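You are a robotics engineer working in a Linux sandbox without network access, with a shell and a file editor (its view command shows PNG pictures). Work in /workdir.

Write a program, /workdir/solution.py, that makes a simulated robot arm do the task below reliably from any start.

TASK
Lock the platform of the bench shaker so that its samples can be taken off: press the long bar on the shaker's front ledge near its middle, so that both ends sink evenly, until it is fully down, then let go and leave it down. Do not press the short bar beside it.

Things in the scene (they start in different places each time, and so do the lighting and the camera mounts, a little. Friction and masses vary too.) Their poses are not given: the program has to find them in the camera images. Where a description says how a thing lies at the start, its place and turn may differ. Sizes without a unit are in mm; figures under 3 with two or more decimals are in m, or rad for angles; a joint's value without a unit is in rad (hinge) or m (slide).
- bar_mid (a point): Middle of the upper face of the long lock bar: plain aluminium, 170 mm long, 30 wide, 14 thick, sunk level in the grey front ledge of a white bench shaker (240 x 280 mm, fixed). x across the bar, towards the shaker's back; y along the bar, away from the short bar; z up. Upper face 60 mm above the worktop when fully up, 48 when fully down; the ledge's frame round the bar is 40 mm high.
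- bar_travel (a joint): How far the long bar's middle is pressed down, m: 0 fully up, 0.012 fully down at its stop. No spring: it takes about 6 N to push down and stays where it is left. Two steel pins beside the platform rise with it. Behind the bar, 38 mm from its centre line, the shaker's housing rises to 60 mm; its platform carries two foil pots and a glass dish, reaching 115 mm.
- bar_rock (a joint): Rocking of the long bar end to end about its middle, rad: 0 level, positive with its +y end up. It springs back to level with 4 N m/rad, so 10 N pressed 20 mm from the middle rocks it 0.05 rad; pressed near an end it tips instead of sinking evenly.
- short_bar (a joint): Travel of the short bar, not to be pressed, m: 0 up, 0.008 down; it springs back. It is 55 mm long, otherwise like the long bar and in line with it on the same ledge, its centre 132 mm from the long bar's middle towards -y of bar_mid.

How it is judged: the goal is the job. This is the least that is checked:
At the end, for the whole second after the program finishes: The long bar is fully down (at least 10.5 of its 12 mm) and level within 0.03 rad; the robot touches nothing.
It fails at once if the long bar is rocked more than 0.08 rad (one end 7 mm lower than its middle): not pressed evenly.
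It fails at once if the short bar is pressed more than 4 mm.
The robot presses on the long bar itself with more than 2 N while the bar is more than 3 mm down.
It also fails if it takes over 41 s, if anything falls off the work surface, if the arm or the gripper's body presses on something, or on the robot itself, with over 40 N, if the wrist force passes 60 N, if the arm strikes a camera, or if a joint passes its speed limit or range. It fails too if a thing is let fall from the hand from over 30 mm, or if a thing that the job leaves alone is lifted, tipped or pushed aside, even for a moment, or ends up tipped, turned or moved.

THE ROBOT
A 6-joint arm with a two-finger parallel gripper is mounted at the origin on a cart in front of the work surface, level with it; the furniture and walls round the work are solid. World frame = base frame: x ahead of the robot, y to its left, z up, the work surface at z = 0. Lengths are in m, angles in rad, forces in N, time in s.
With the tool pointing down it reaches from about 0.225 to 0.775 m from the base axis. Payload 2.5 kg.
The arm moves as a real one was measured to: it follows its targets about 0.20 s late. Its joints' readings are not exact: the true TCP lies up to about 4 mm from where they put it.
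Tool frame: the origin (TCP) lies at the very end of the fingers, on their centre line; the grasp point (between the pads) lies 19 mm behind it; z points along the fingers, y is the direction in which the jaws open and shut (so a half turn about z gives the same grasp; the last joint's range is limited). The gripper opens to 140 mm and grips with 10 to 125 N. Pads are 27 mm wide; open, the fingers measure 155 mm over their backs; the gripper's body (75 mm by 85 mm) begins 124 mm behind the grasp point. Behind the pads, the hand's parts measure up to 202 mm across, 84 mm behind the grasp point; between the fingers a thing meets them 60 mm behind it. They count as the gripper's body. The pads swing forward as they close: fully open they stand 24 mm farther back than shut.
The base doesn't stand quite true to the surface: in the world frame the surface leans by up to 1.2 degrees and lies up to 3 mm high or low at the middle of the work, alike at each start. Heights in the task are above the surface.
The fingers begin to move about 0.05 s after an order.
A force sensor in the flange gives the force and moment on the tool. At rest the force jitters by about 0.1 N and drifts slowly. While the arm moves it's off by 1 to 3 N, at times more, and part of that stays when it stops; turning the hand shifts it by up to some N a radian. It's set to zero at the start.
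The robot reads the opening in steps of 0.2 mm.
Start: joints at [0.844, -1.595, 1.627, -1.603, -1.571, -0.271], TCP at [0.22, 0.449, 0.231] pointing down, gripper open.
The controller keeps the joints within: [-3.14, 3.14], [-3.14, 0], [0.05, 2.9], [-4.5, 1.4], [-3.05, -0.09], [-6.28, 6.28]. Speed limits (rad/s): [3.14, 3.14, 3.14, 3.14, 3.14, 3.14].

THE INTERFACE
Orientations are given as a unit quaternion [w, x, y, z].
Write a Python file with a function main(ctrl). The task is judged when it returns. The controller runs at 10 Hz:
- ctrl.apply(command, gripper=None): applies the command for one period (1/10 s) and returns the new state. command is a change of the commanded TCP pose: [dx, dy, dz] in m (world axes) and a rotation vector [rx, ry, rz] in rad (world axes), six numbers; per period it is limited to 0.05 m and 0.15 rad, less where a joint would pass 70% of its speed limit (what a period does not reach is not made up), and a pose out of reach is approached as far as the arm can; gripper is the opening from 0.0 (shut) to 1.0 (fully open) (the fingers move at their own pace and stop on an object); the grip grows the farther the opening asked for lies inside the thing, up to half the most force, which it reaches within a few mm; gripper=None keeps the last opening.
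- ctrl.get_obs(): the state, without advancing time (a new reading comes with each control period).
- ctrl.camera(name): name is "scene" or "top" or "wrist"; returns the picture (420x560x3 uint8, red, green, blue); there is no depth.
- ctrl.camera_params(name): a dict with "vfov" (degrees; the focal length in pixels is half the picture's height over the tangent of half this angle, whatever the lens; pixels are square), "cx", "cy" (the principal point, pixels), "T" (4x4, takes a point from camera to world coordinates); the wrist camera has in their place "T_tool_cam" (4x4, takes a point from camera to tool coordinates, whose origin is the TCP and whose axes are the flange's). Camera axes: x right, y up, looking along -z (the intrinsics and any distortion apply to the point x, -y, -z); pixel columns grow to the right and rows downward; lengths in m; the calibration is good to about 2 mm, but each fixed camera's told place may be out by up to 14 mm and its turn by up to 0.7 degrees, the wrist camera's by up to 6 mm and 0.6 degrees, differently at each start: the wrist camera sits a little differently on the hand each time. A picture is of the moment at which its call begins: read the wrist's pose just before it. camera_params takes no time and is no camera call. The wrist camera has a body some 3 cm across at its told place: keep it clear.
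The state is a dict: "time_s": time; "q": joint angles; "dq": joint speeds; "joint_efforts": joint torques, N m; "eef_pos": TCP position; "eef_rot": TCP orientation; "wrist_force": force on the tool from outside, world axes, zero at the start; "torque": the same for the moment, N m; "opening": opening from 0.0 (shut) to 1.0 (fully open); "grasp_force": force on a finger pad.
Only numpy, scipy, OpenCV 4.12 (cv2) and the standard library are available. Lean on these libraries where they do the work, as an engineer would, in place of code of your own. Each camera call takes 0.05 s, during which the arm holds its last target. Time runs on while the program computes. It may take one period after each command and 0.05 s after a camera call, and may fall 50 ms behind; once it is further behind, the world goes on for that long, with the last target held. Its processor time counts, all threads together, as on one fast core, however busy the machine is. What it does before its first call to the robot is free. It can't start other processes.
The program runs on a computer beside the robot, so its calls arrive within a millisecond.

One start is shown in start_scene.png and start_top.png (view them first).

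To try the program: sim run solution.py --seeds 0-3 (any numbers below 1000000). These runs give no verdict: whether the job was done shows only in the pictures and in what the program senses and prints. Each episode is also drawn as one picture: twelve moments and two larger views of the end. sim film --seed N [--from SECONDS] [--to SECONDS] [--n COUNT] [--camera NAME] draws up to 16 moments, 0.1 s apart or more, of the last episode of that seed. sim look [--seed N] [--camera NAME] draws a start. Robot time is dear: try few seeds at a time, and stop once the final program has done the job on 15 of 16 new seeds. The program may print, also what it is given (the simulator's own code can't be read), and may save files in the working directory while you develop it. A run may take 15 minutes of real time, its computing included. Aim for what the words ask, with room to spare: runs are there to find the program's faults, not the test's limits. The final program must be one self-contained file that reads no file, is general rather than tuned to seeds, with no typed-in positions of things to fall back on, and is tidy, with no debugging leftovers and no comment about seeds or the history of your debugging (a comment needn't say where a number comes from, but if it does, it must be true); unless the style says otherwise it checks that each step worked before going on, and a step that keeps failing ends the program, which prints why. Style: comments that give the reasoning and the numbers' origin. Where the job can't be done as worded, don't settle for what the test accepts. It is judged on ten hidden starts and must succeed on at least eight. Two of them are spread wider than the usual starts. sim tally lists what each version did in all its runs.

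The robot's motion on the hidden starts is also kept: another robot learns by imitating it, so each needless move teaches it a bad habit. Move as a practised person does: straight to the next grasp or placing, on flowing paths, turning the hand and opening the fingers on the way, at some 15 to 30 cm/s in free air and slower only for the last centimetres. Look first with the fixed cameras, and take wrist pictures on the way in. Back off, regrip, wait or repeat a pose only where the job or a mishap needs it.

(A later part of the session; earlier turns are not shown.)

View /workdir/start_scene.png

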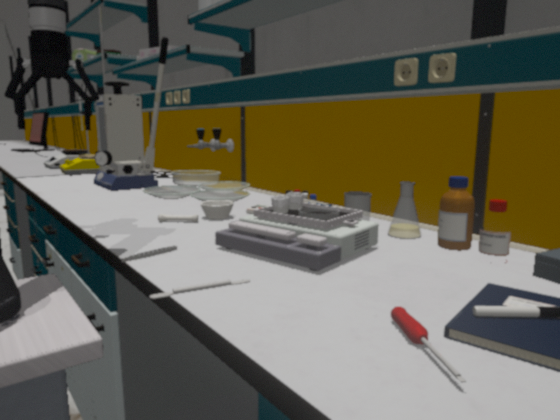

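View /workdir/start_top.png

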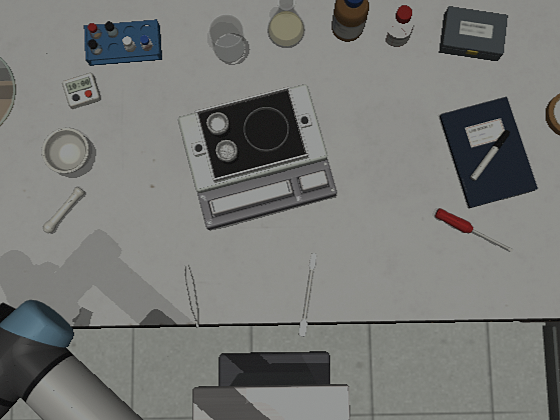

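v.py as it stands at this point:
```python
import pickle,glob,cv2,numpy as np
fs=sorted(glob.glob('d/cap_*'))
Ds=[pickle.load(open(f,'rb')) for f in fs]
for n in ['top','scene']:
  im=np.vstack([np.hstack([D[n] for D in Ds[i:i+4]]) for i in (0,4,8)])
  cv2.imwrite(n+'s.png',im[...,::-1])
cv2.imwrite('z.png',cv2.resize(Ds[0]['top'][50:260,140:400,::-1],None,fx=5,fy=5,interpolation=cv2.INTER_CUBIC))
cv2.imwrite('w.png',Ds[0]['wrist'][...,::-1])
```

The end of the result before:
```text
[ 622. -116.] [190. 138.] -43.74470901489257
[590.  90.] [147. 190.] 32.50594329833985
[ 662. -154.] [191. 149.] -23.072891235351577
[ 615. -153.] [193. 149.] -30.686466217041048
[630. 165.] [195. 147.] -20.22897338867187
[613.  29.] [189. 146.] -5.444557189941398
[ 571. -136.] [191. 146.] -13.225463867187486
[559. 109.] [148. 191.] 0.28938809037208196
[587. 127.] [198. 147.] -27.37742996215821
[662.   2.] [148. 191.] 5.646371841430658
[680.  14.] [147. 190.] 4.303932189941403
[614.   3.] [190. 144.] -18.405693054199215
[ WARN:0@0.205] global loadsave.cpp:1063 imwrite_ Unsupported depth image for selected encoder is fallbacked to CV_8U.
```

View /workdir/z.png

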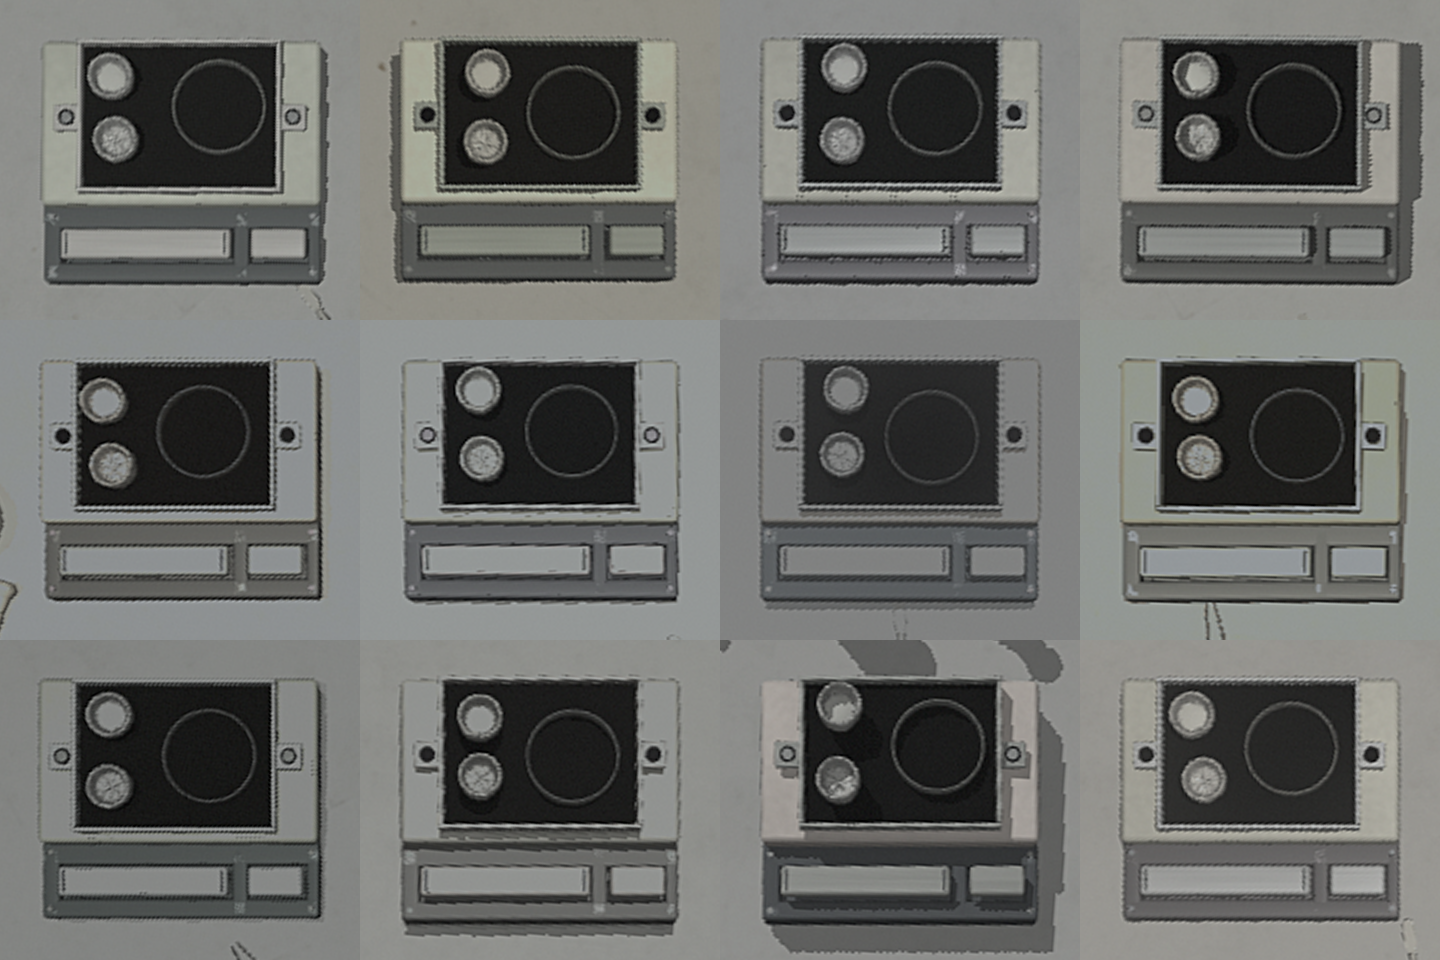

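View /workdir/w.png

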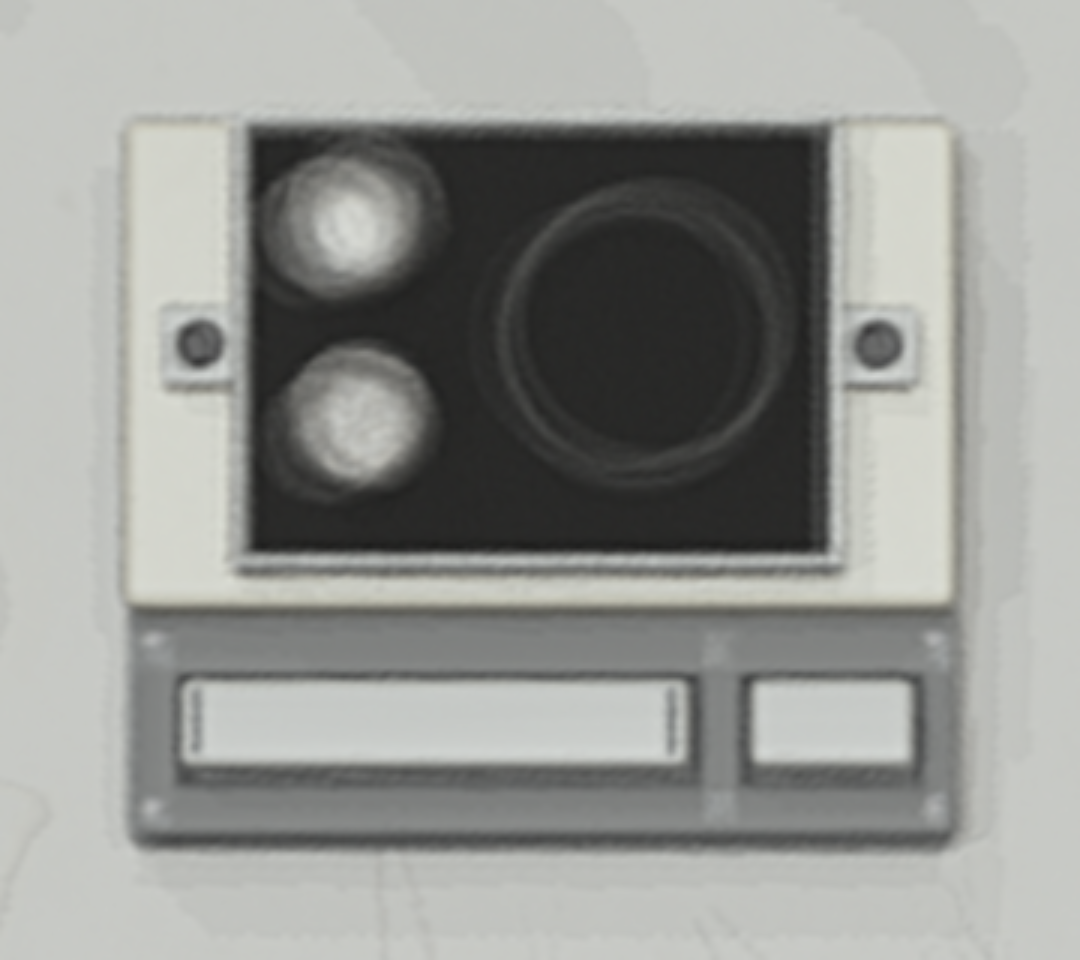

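```bash
cd /workdir; cat > probe.py <<'E'
import numpy as np, cv2, pickle, time
from scipy.spatial.transform import Rotation as Rot
def P(p,T):
    f=210/np.tan(np.radians(p['vfov'])/2)
    K=np.array([[f,0,p['cx']],[0,f,p['cy']],[0,0,1]])
    return K@np.diag([1,-1,-1])@np.linalg.inv(T)[:3]
def coarse(im,p):
    M=P(p,p['T']); g=im.max(2)
    m=(g<0.42*np.median(g)).astype(np.uint8)
    m=cv2.morphologyEx(m,cv2.MORPH_CLOSE,np.ones((3,3)));m=cv2.morphologyEx(m,cv2.MORPH_OPEN,np.ones((3,3)))
    cs,_=cv2.findContours(m,cv2.RETR_EXTERNAL,cv2.CHAIN_APPROX_NONE)
    H=M@np.array([[1,0,0],[0,1,0],[0,0,.08],[0,0,1]])
    rs=[cv2.minAreaRect(cv2.perspectiveTransform(c.astype(np.float32),np.linalg.inv(H))*1000) for c in cs]
    r=min(rs,key=lambda r:abs(max(r[1])-190)+abs(min(r[1])-145))
    a=np.radians(r[2]+(90 if r[1][0]>r[1][1] else 0)); a=(a+np.pi/2)%np.pi-np.pi/2
    c,s=np.cos(a),np.sin(a)
    return np.array(r[0])/1e3+np.array([[c,-s],[s,c]])@[-.122,.035],a
def main(ctrl):
    o=ctrl.get_obs(); L=[]
    top=ctrl.camera('top');tp=ctrl.camera_params('top')
    xy,a=coarse(top,tp); print(xy,a)
    p0=o['eef_pos'];R0=Rot.from_quat(o['eef_rot'],scalar_first=True)
    R1=Rot.from_euler('z',a)*Rot.from_euler('x',np.pi)
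    rv=(R1*R0.inv()).as_rotvec()
    B=np.array([p0,p0+(np.r_[xy,.24]-p0)*.5,np.r_[xy,.26],np.r_[xy,.085]])
    cur=p0.copy();w0=0
    N=36
    for i in range(1,N+6):
        t=min(i/N,1); s=t*t*(3-2*t)
        p=np.array([(1-s)**3,3*s*(1-s)**2,3*s*s*(1-s),s**3])@B
        u=min(t/.65,1);w=u*u*(3-2*u)
        o=ctrl.apply(np.r_[p-cur,rv*(w-w0)],0.0);cur=p;w0=w
        if i>=18 and i%3==0 or i==N+5: L.append((o,ctrl.camera('wrist')))
    print(cur,o['eef_pos'],o['wrist_force'],o['opening'])
    pickle.dump(dict(L=L,xy=xy,a=a,top=top,tp=tp,wp=ctrl.camera_params('wrist')),open('d/pr_%d.pkl'%(time.time_ns()),'wb'))
E
sim run probe.py --seeds 0-1;sim run probe.py --seeds 10; cat > v.py <<'E'
import pickle,glob,cv2,numpy as np
Ds=[pickle.load(open(f,'rb')) for f in sorted(glob.glob('d/pr_*'))]
cv2.imwrite('z.png',np.vstack([np.hstack([D['L'][i][1] for i in (1,3,4,-1)]) for D in Ds])[...,::-1])
cv2.imwrite('w.png',cv2.resize(Ds[1]['L'][-1][1][...,::-1],None,fx=3,fy=3,interpolation=cv2.INTER_CUBIC))
for o,_ in Ds[0]['L']: print(o['time_s'],o['eef_pos'],o['wrist_force'],o['opening'])
E
python3 v.py; ls pics
```

View /workdir/z.png

View /workdir/w.png

```text
seed 0: ran (5.9 s)
  peaks (forces smoothed over 0.04 s; joint_speed as a share of its limit): {'wrist_N': 1.23, 'joint_speed': 0.21}
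  printed:
    [ 0.55841788 -0.00634968] -0.7634892026367206
    [ 0.55841788 -0.00634968  0.085     ] [ 0.55842802 -0.00632271  0.08504344] [  6.33643248 -12.84570326   0.19138915] 0.0
seed 1: ran (5.9 s)
  peaks (forces smoothed over 0.04 s; joint_speed as a share of its limit): {'wrist_N': 1.02, 'joint_speed': 0.19}
  printed:
    [0.4684757  0.05382937] 0.5673357370226157
    [0.4684757  0.05382937 0.085     ] [0.46846549 0.05381602 0.08501335] [-3.13342682 -0.92869585 -0.03773436] 0.0
seed 0 drawn, picture: /workdir/pics/film_14_0.png
seed 1 drawn, picture: /workdir/pics/film_14_1.png
2 run
seed 10: ran (5.9 s)
  peaks (forces smoothed over 0.04 s; joint_speed as a share of its limit): {'wrist_N': 1.03, 'joint_speed': 0.18}
  printed:
    [0.50890446 0.07451276] -0.3212399449072274
    [0.50890446 0.07451276 0.085     ] [0.5089071  0.07451682 0.08503953] [2.64364908 2.10243286 0.11464374] 0.0
seed 10 drawn, picture: /workdir/pics/film_15_10.png
1 run
1.85 [0.42259175 0.178757   0.23055618] [ 7.88587394 -9.26757391 -0.3467193 ] 0.0
2.2 [0.47100879 0.11278917 0.21974558] [  5.70660718 -11.61771858   0.19773562] 0.0
2.55 [0.50938362 0.06056424 0.20030852] [  6.25521523 -12.87645045   0.09881315] 0.0
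2.9 [0.53595532 0.02441567 0.17250457] [  6.65400092 -13.43788423   0.41590198] 0.0
3.25 [0.55094591 0.0040229  0.14008703] [  6.38079515 -13.32358568   0.5050696 ] 0.0
3.6 [ 0.55701141 -0.0043067   0.10977571] [  5.83048932 -13.123847    -0.48439665] 0.0
3.95 [ 0.5583154  -0.00619208  0.08992319] [  6.10960914 -12.87887608  -0.17254776] 0.0
4.3 [ 0.55839911 -0.00632013  0.08517032] [  6.34577608 -12.92372451   0.20077792] 0.0
4.55 [ 0.55842802 -0.00632271  0.08504344] [  6.33643248 -12.84570326   0.19138915] 0.0
film_14_0.png
film_14_1.png
film_15_10.png
```

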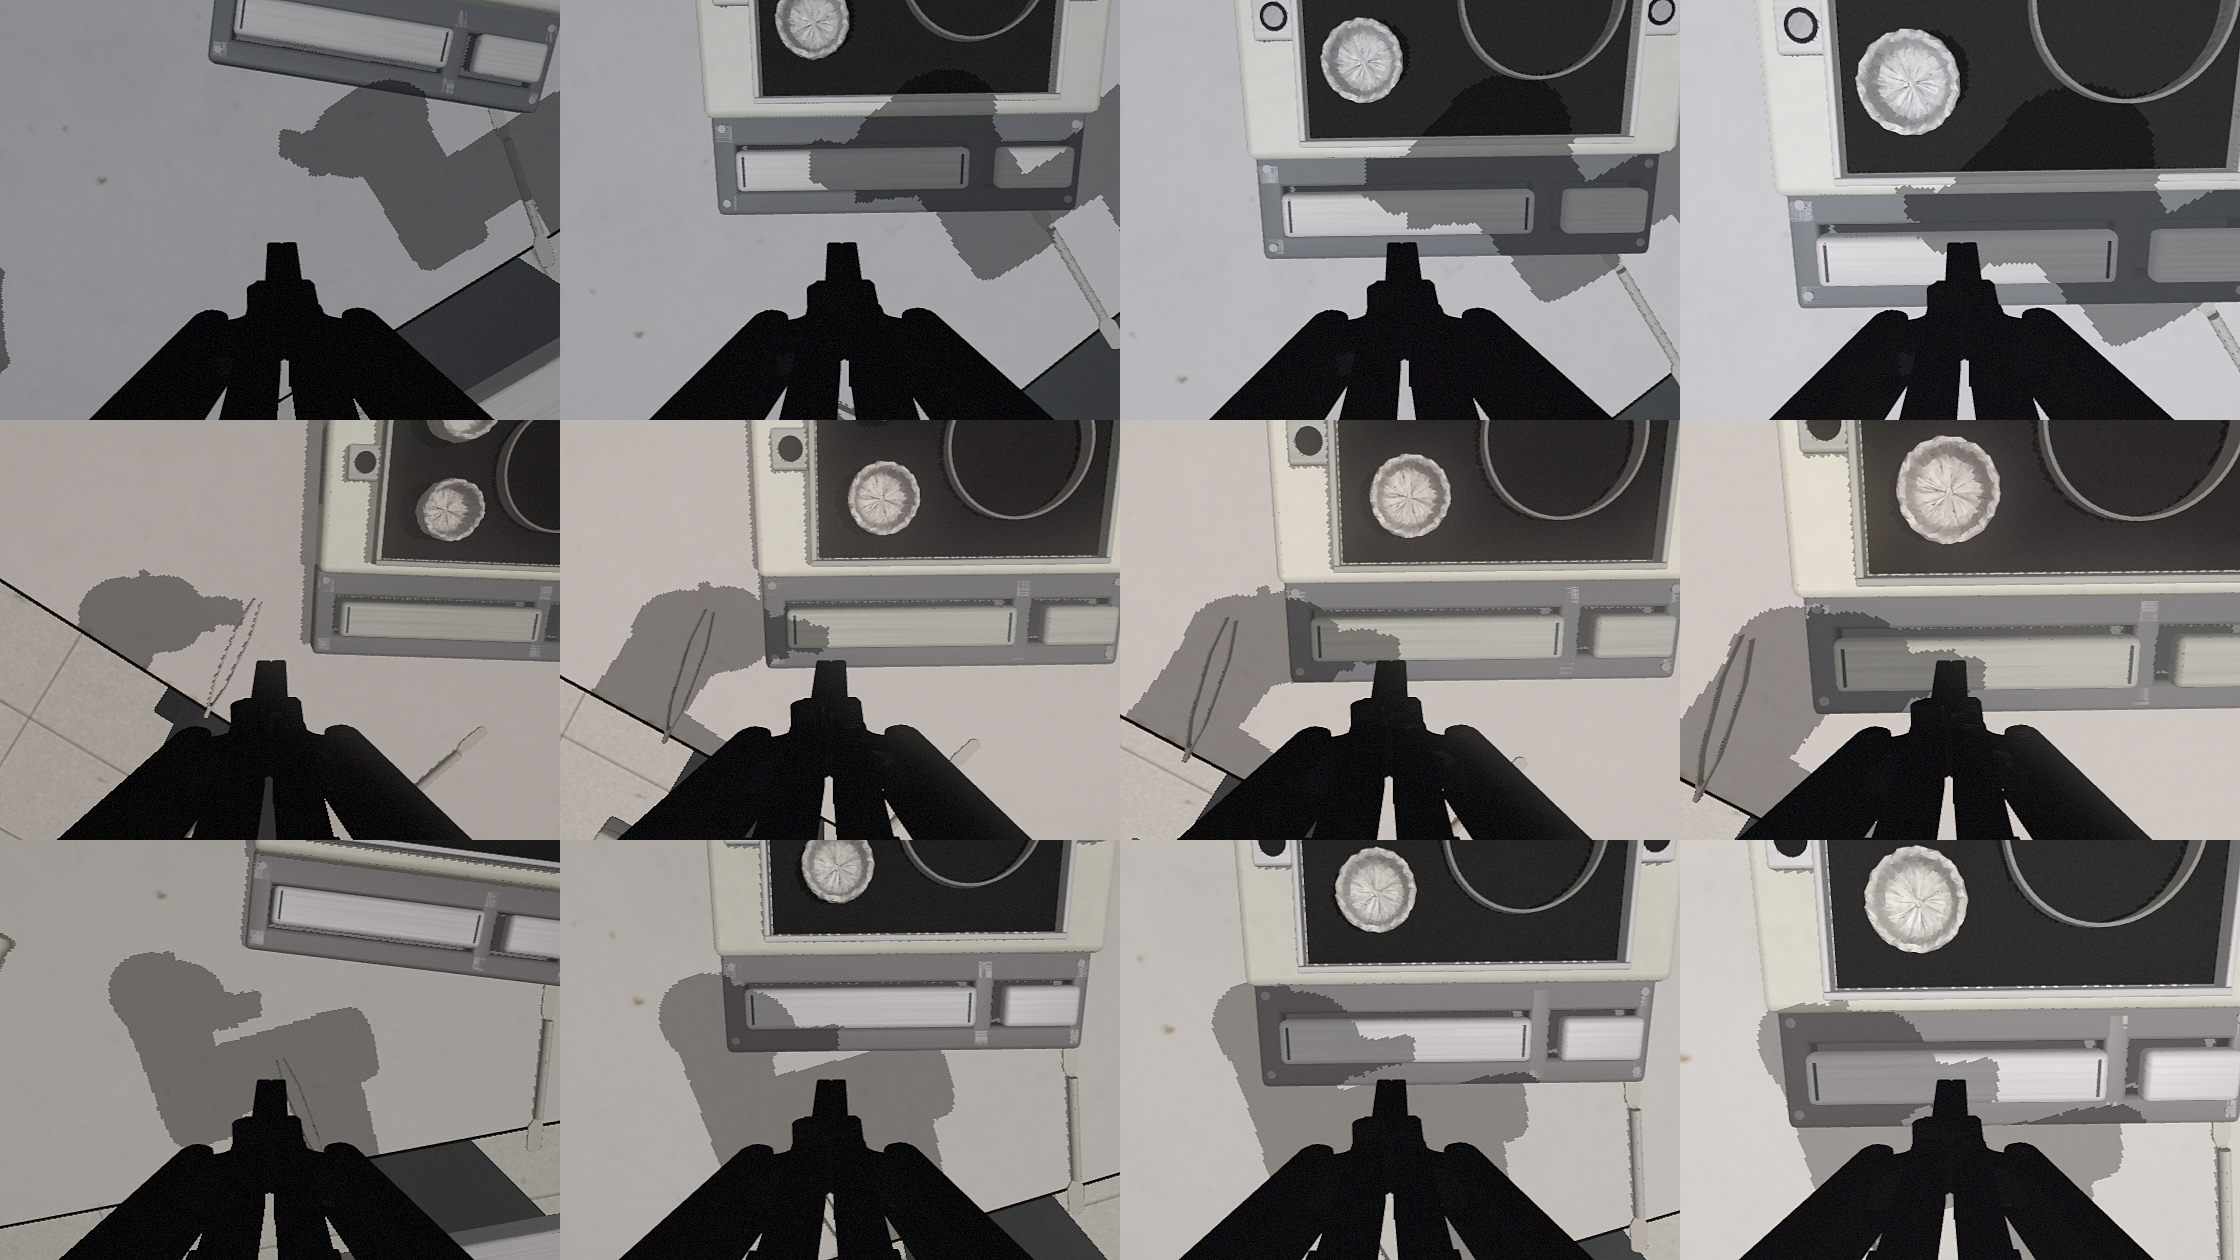

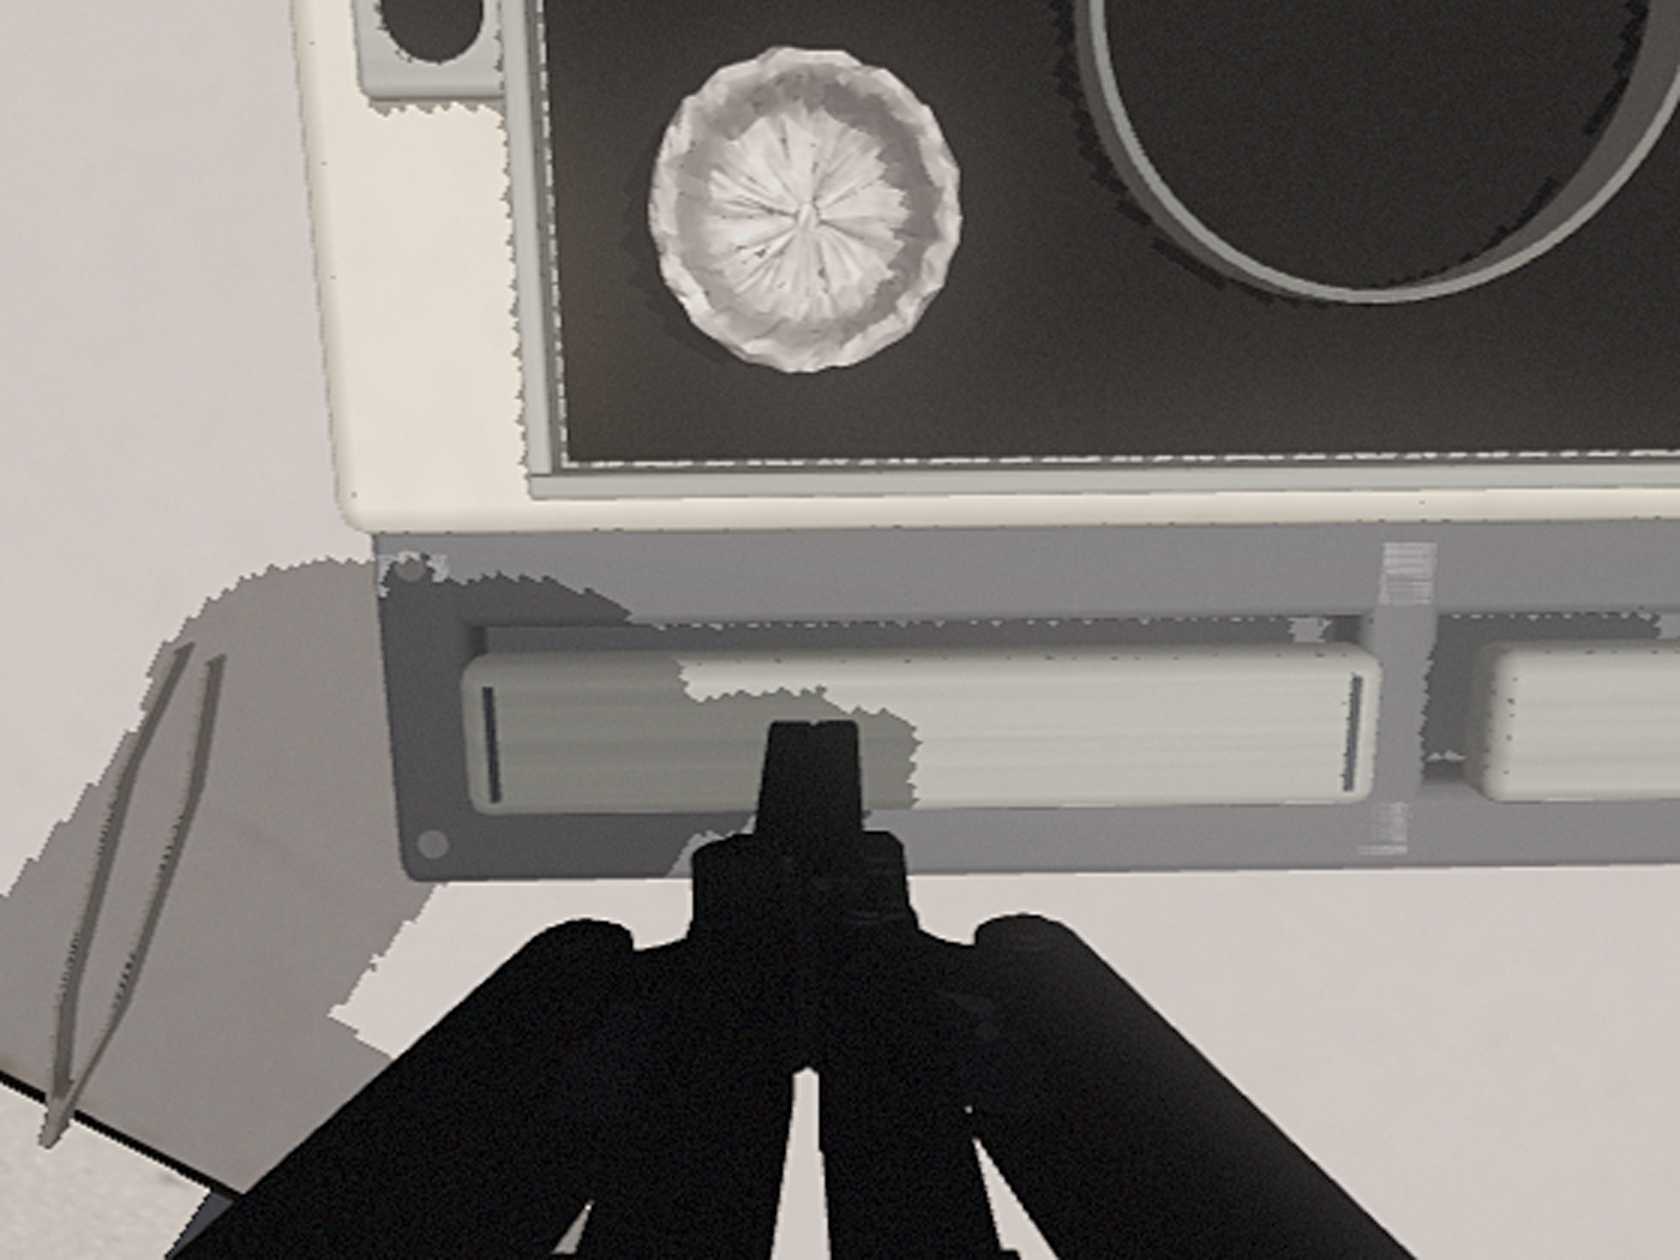

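```bash
cd /workdir; cat > solution.py <<'E'
"""Lock the bench shaker: press its long bar down at the middle with the shut fingertips.

1. The top camera finds the shaker, good to some 3 cm (that camera's calibration).
2. The hand flies one curve that ends straight down over the bar. On the way the wrist
   camera measures the bar against the fingertips, which cancels the camera's mounting error.
3. The hand presses on until the force shows the bar's stop, and lifts straight off.
4. A last wrist picture confirms that the bar has stayed down.

Units are m, rad, N and s. "Bar frame" is bar_mid of the task: x towards the shaker's back,
y along the bar away from the short bar.
"""
from collections import namedtuple

import cv2
import numpy as np
from scipy.spatial.transform import Rotation

PERIOD = 0.1

# The shaker in the bar frame, from the task's description.
BAR_TOP = 0.060
BAR_TRAVEL = 0.012
LONG_BAR = (-0.015, 0.015, -0.085, 0.085)           # x from, x to, y from, y to
SHORT_BAR = (-0.015, 0.015, -0.1595, -0.1045)
# Measured in rectified camera pictures.
LEDGE = (-0.040, 0.038, -0.175, 0.105)
HOUSING = (0.038, 0.200, -0.175, 0.105)
PLATFORM = (0.056, 0.199, -0.132, 0.062)
POTS = ((0.101, 0.025), (0.166, 0.028))
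POT_RADIUS = 0.022
MARK_SPACING = 0.158                                # a dark line is engraved near each end of the bar
MARK_LENGTH = 0.022
FINGERTIP_EDGE = np.array([0.0135, 0.0, 0.0])

Bar = namedtuple("Bar", "pos yaw")                  # the bar frame in the world


class Failure(Exception):
    """A step did not work and the job cannot go on."""


# ---------------------------------------------------------------- geometry of the pictures

def projection(params, world_from_camera, picture):
    """3x4 matrix from world points to pixels."""
    f = picture.shape[0] / 2 / np.tan(np.radians(params["vfov"]) / 2)
    intrinsics = np.array([[f, 0, params["cx"]], [0, f, params["cy"]], [0, 0, 1]])
    return intrinsics @ np.diag([1, -1, -1]) @ np.linalg.inv(world_from_camera)[:3]


def log_brightness(picture):
    """In log brightness an edge has the same contrast in the light as in the arm's shadow."""
    return np.log(cv2.cvtColor(picture, cv2.COLOR_RGB2GRAY).astype(np.float32) + 8)


class Plan:
    """A level grid of square cells in a bar frame: columns run along its x, rows along its y."""

    def __init__(self, frame, box, cell):
        self.size = round((box[1] - box[0]) / cell) + 1, round((box[3] - box[2]) / cell) + 1
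        turn = Rotation.from_euler("z", frame.yaw).as_matrix()
        self.to_world = np.column_stack([turn[:, 0] * cell, turn[:, 1] * cell,
                                         frame.pos + turn @ [box[0], box[2], 0]])

    def view(self, image, proj):
        """What a camera sees of this plane, as if from straight above."""
        return cv2.warpPerspective(image, proj @ np.vstack([self.to_world, [0, 0, 1]]), self.size,
                                   flags=cv2.INTER_LINEAR | cv2.WARP_INVERSE_MAP,
                                   borderMode=cv2.BORDER_REPLICATE)

    def point(self, col, row):
        return self.to_world @ [col, row, 1]


def grown(box, margin):
    return tuple(np.add(box, [-margin, margin, -margin, margin]))


def drawing(box, cell):
    """The shaker from above in log brightness, with rough greys read off the top pictures."""
    x, y = np.meshgrid(np.arange(box[0], box[1] + cell / 2, cell),
                       np.arange(box[2], box[3] + cell / 2, cell))
    grey = np.full(x.shape, 140, np.float32)
    for (x0, x1, y0, y1), shade in ((LEDGE, 90), (HOUSING, 155), (PLATFORM, 35),
                                    (LONG_BAR, 145), (SHORT_BAR, 145)):
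        grey[(x >= x0) & (x <= x1) & (y >= y0) & (y <= y1)] = shade
    for px, py in POTS:
        grey[np.hypot(x - px, y - py) < POT_RADIUS] = 130
    return cv2.GaussianBlur(np.log(grey), (0, 0), 0.7)


def best_match(image, proj, guess, yaws, reach, box, cell, feature=lambda view: view):
    """Slide the drawing's `box` up to `reach` from the guess at each yaw: (correlation, Bar)."""
    template = feature(drawing(box, cell))
    found = []
    for yaw in yaws:
        plan = Plan(Bar(guess.pos, yaw), grown(box, reach), cell)
        scores = cv2.matchTemplate(feature(plan.view(image, proj)), template, cv2.TM_CCOEFF_NORMED)
        _, score, _, (col, row) = cv2.minMaxLoc(scores)
        found.append((score, Bar(plan.point(col - box[0] / cell, row - box[2] / cell), yaw)))
    return max(found, key=lambda match: match[0])


# ---------------------------------------------------------------- top camera

def find_shaker(picture, params):
    """The bar's rough pose from the whole shaker's look, or None."""
    proj = projection(params, params["T"], picture)
    image = log_brightness(picture)
    outline = grown((LEDGE[0], HOUSING[1], LEDGE[2], LEDGE[3]), 0.008)
    # First at any turn, all over the bench that the arm reaches (0.225 to 0.775 m ahead).
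    bench = Bar(np.array([0.5, 0.0, BAR_TOP]), 0.0)
    _, bar = best_match(cv2.GaussianBlur(image, (0, 0), 1.5), proj, bench,
                        np.radians(np.arange(-180, 180, 8)), 0.44, outline, 0.008)
    score, bar = best_match(image, proj, bar, bar.yaw + np.radians(np.arange(-7, 8)),
                            0.024, outline, 0.002)
    find_shaker.score = score
    return bar if score > 0.6 else None


# ---------------------------------------------------------------- wrist camera

def edges(view):
    """Signed gradients, clipped so that the black fingers and shadows count no more than the bar."""
    smooth = cv2.GaussianBlur(view, (0, 0), 1.2)
    gradient = [cv2.Sobel(smooth, cv2.CV_32F, dx, 1 - dx, scale=1 / 8) for dx in (1, 0)]
    return np.clip(cv2.merge(gradient), -0.06, 0.06)


def find_mark(image, proj, bar, side):
    """Middle of the engraved line at the bar's +y (side 1) or -y (side -1) end, or None."""
    cell, flank = 0.00025, 8
    y = side * MARK_SPACING / 2
    plan = Plan(bar, (-0.018, 0.018, y - 0.007, y + 0.007), cell)
    view = cv2.GaussianBlur(plan.view(image, proj), (0, 0), 1.5)
    # The line is darker than the metal 2 mm to both sides; a shadow's edge is so on one side only.
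    ridge = np.minimum(view[:-2 * flank], view[2 * flank:]) - view[flank:-flank]
    line = np.ones((1, round(MARK_LENGTH / cell) + 1), np.float32)
    scores = cv2.matchTemplate(np.clip(ridge, 0, None), line / line.size, cv2.TM_CCORR)
    _, contrast, _, (col, row) = cv2.minMaxLoc(scores)
    find_mark.c.append(contrast)
    if contrast < 0.08:
        return None
    # The centroid of the peak locates the line to a fraction of a pixel.
    rows = np.arange(max(row - flank, 0), min(row + flank + 1, len(scores)))
    row = np.average(rows, weights=np.clip(scores[rows, col] - contrast / 2, 0, None))
    return plan.point(col + line.size // 2, row + flank)
find_mark.c = []


def find_fingertip(picture, pixel):
    """Pixel of the middle of the shut fingers' end, within 32 pixels of `pixel`, or None."""
    left, top = np.round(pixel).astype(int) - [48, 32]
    window = cv2.cvtColor(picture[top:top + 96, left:left + 96], cv2.COLOR_RGB2GRAY)
    black = cv2.morphologyEx((window < 32).astype(np.uint8), cv2.MORPH_OPEN, np.ones((5, 5)))
    count, labels = cv2.connectedComponents(black)
    if not black[-1].any():
        return None
    rows, cols = np.nonzero(labels == np.bincount(labels[-1][black[-1] > 0]).argmax())
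    end = rows < rows.min() + 8
    if not 22 < np.ptp(cols[end]) < 40 or rows.min() == 0:
        return None
    return np.array([left + cols[end].mean(), top + rows.min() - 0.5])


def correct_mount(picture, params):
    """The wrist camera's pose on the tool, shifted to agree with where it sees the fingertips."""
    mount = np.array(params["T_tool_cam"], float)
    proj = projection(params, mount, picture)
    expected = proj @ np.append(FINGERTIP_EDGE, 1)
    seen = find_fingertip(picture, expected[:2] / expected[2])
    if seen is None:
        return None
    point = np.linalg.solve(proj[:, [0, 1, 3]], np.append(seen, 1))
    mount[:2, 3] += FINGERTIP_EDGE[:2] - point[:2] / point[2]
    return mount


def measure_bar(picture, params, camera, guess, reach):
    """The bar's pose from one wrist picture, up to `reach` from the guess, or None."""
    proj = projection(params, camera, picture)
    image = log_brightness(picture)
    score, bar = best_match(image, proj, guess, guess.yaw + np.radians([-1.5, 0, 1.5]), reach,
                            (-0.024, 0.045, -0.150, 0.096), 0.0015, edges)
    measure_bar.score = score
    marks = [find_mark(image, proj, bar, side) for side in (1, -1)]
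    if score < 0.3 or any(mark is None for mark in marks):
        return None
    # The marks' known spacing tells how far along its ray the bar's middle lies.
    span, eye = marks[0] - marks[1], camera[:3, 3]
    middle = eye + (np.mean(marks, axis=0) - eye) * MARK_SPACING / np.linalg.norm(span)
    return Bar(middle, np.arctan2(-span[0], span[1]))
E
cat > t.py <<'E'
import pickle,glob,cv2,numpy as np,time
from solution import *
cv2.setNumThreads(1)
np.set_printoptions(precision=1,suppress=True)
for f in sorted(glob.glob('d/cap_*')):
    D=pickle.load(open(f,'rb'));t=time.process_time()
    b=find_shaker(D['top'],D['top_p']);print(b.pos*1e3,np.degrees(b.yaw),find_shaker.score,time.process_time()-t)
def tool(o):
    T=np.eye(4);T[:3,:3]=Rotation.from_quat(o['eef_rot'],scalar_first=True).as_matrix();T[:3,3]=o['eef_pos'];return T
for f in sorted(glob.glob('d/pr_*')):
    D=pickle.load(open(f,'rb'))
    g=find_shaker(D['top'],D['tp']);print(g)
    for o,im in D['L']:
        t=time.process_time()
        m=correct_mount(im,D['wp']);find_mark.c=[]
        b=measure_bar(im,D['wp'],tool(o)@m,g,.045)
        print(o['eef_pos']*1e3,(m-D['wp']['T_tool_cam'])[:2,3]*1e3,b and (b.pos*1e3,np.degrees(b.yaw).round(1)),round(measure_bar.score,2),np.array(find_mark.c)*100,round(time.process_time()-t,3))
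E
python3 t.py
```

```text
[559.5  -4.6  60. ] -44.0 0.9274381399154663 0.046216647999999916
[470.4  55.1  60. ] 32.0 0.8972800374031067 0.043080807000000165
[565.9 -77.2  60. ] -23.0 0.897077202796936 0.042980366999999964
[530.3 -59.1  60. ] -31.0 0.9263603091239929 0.04326321700000002
[529.5 244.7  60. ] -18.999999999999996 0.8932557106018066 0.048025267999999954
[497.5  76.4  60. ] -6.000000000000001 0.9208269715309143 0.046557917999999976
[464.1 -74.   60. ] -14.0 0.9078740477561951 0.050488878999999987
[438.1 145.7  60. ] 0.0 0.9174137711524963 0.05162336000000001
[496.5 219.3  60. ] -27.0 0.9176672101020813 0.04667671800000006
[540.2  26.9  60. ] 5.0 0.8863102793693542 0.046409606999999964
[559.3  40.2  60. ] 4.0 0.8775851726531982 0.04210768600000003
[510.5  74.9  60. ] -18.0 0.9266566038131714 0.04476782800000012
Bar(pos=array([ 0.6, -0. ,  0.1]), yaw=np.float64(-0.767944870877505))
[422.6 178.8 230.6] [ 4.4 -2. ] None 0.12 [ 0.2 69.1] 0.011
[471.  112.8 219.7] [ 4.4 -2. ] (array([554.2,  -2.7,  62.5]), np.float64(-43.3)) 0.62 [83.5 87. ] 0.01
[509.4  60.6 200.3] [ 5.  -1.8] (array([554.1,  -3.7,  63.1]), np.float64(-42.9)) 0.61 [81.3 88.6] 0.01
[536.   24.4 172.5] [ 5.  -1.9] (array([553.9,  -4.3,  63.4]), np.float64(-42.9)) 0.67 [82.  86.2] 0.009
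[550.9   4.  140.1] [ 5.  -1.8] (array([553.3,  -4.7,  63.4]), np.float64(-42.9)) 0.73 [77.  87.3] 0.009
[557.   -4.3 109.8] [ 5. -2.] (array([553.1,  -4.9,  63.5]), np.float64(-42.9)) 0.7 [75.7 84.2] 0.01
[558.3  -6.2  89.9] [ 5.  -1.9] (array([553.1,  -5.3,  63.6]), np.float64(-42.9)) 0.67 [75.  85.1] 0.009
[558.4  -6.3  85.2] [ 5.  -1.8] (array([553. ,  -5.4,  63.6]), np.float64(-42.9)) 0.66 [75.4 84.4] 0.009
[558.4  -6.3  85. ] [ 5.  -1.8] (array([553. ,  -5.4,  63.7]), np.float64(-42.9)) 0.66 [75.1 85.2] 0.01
Bar(pos=array([0.5, 0.1, 0.1]), yaw=np.float64(0.5585053606381855))
Traceback (most recent call last):
  File "/workdir/t.py", line 16, in <module>
    b=measure_bar(im,D['wp'],tool(o)@m,g,.045)
                             ~~~~~~~^~
ValueError: matmul: Input operand 1 does not have enough dimensions (has 0, gufunc core with signature (n?,k),(k,m?)->(n?,m?) requires 1)
```

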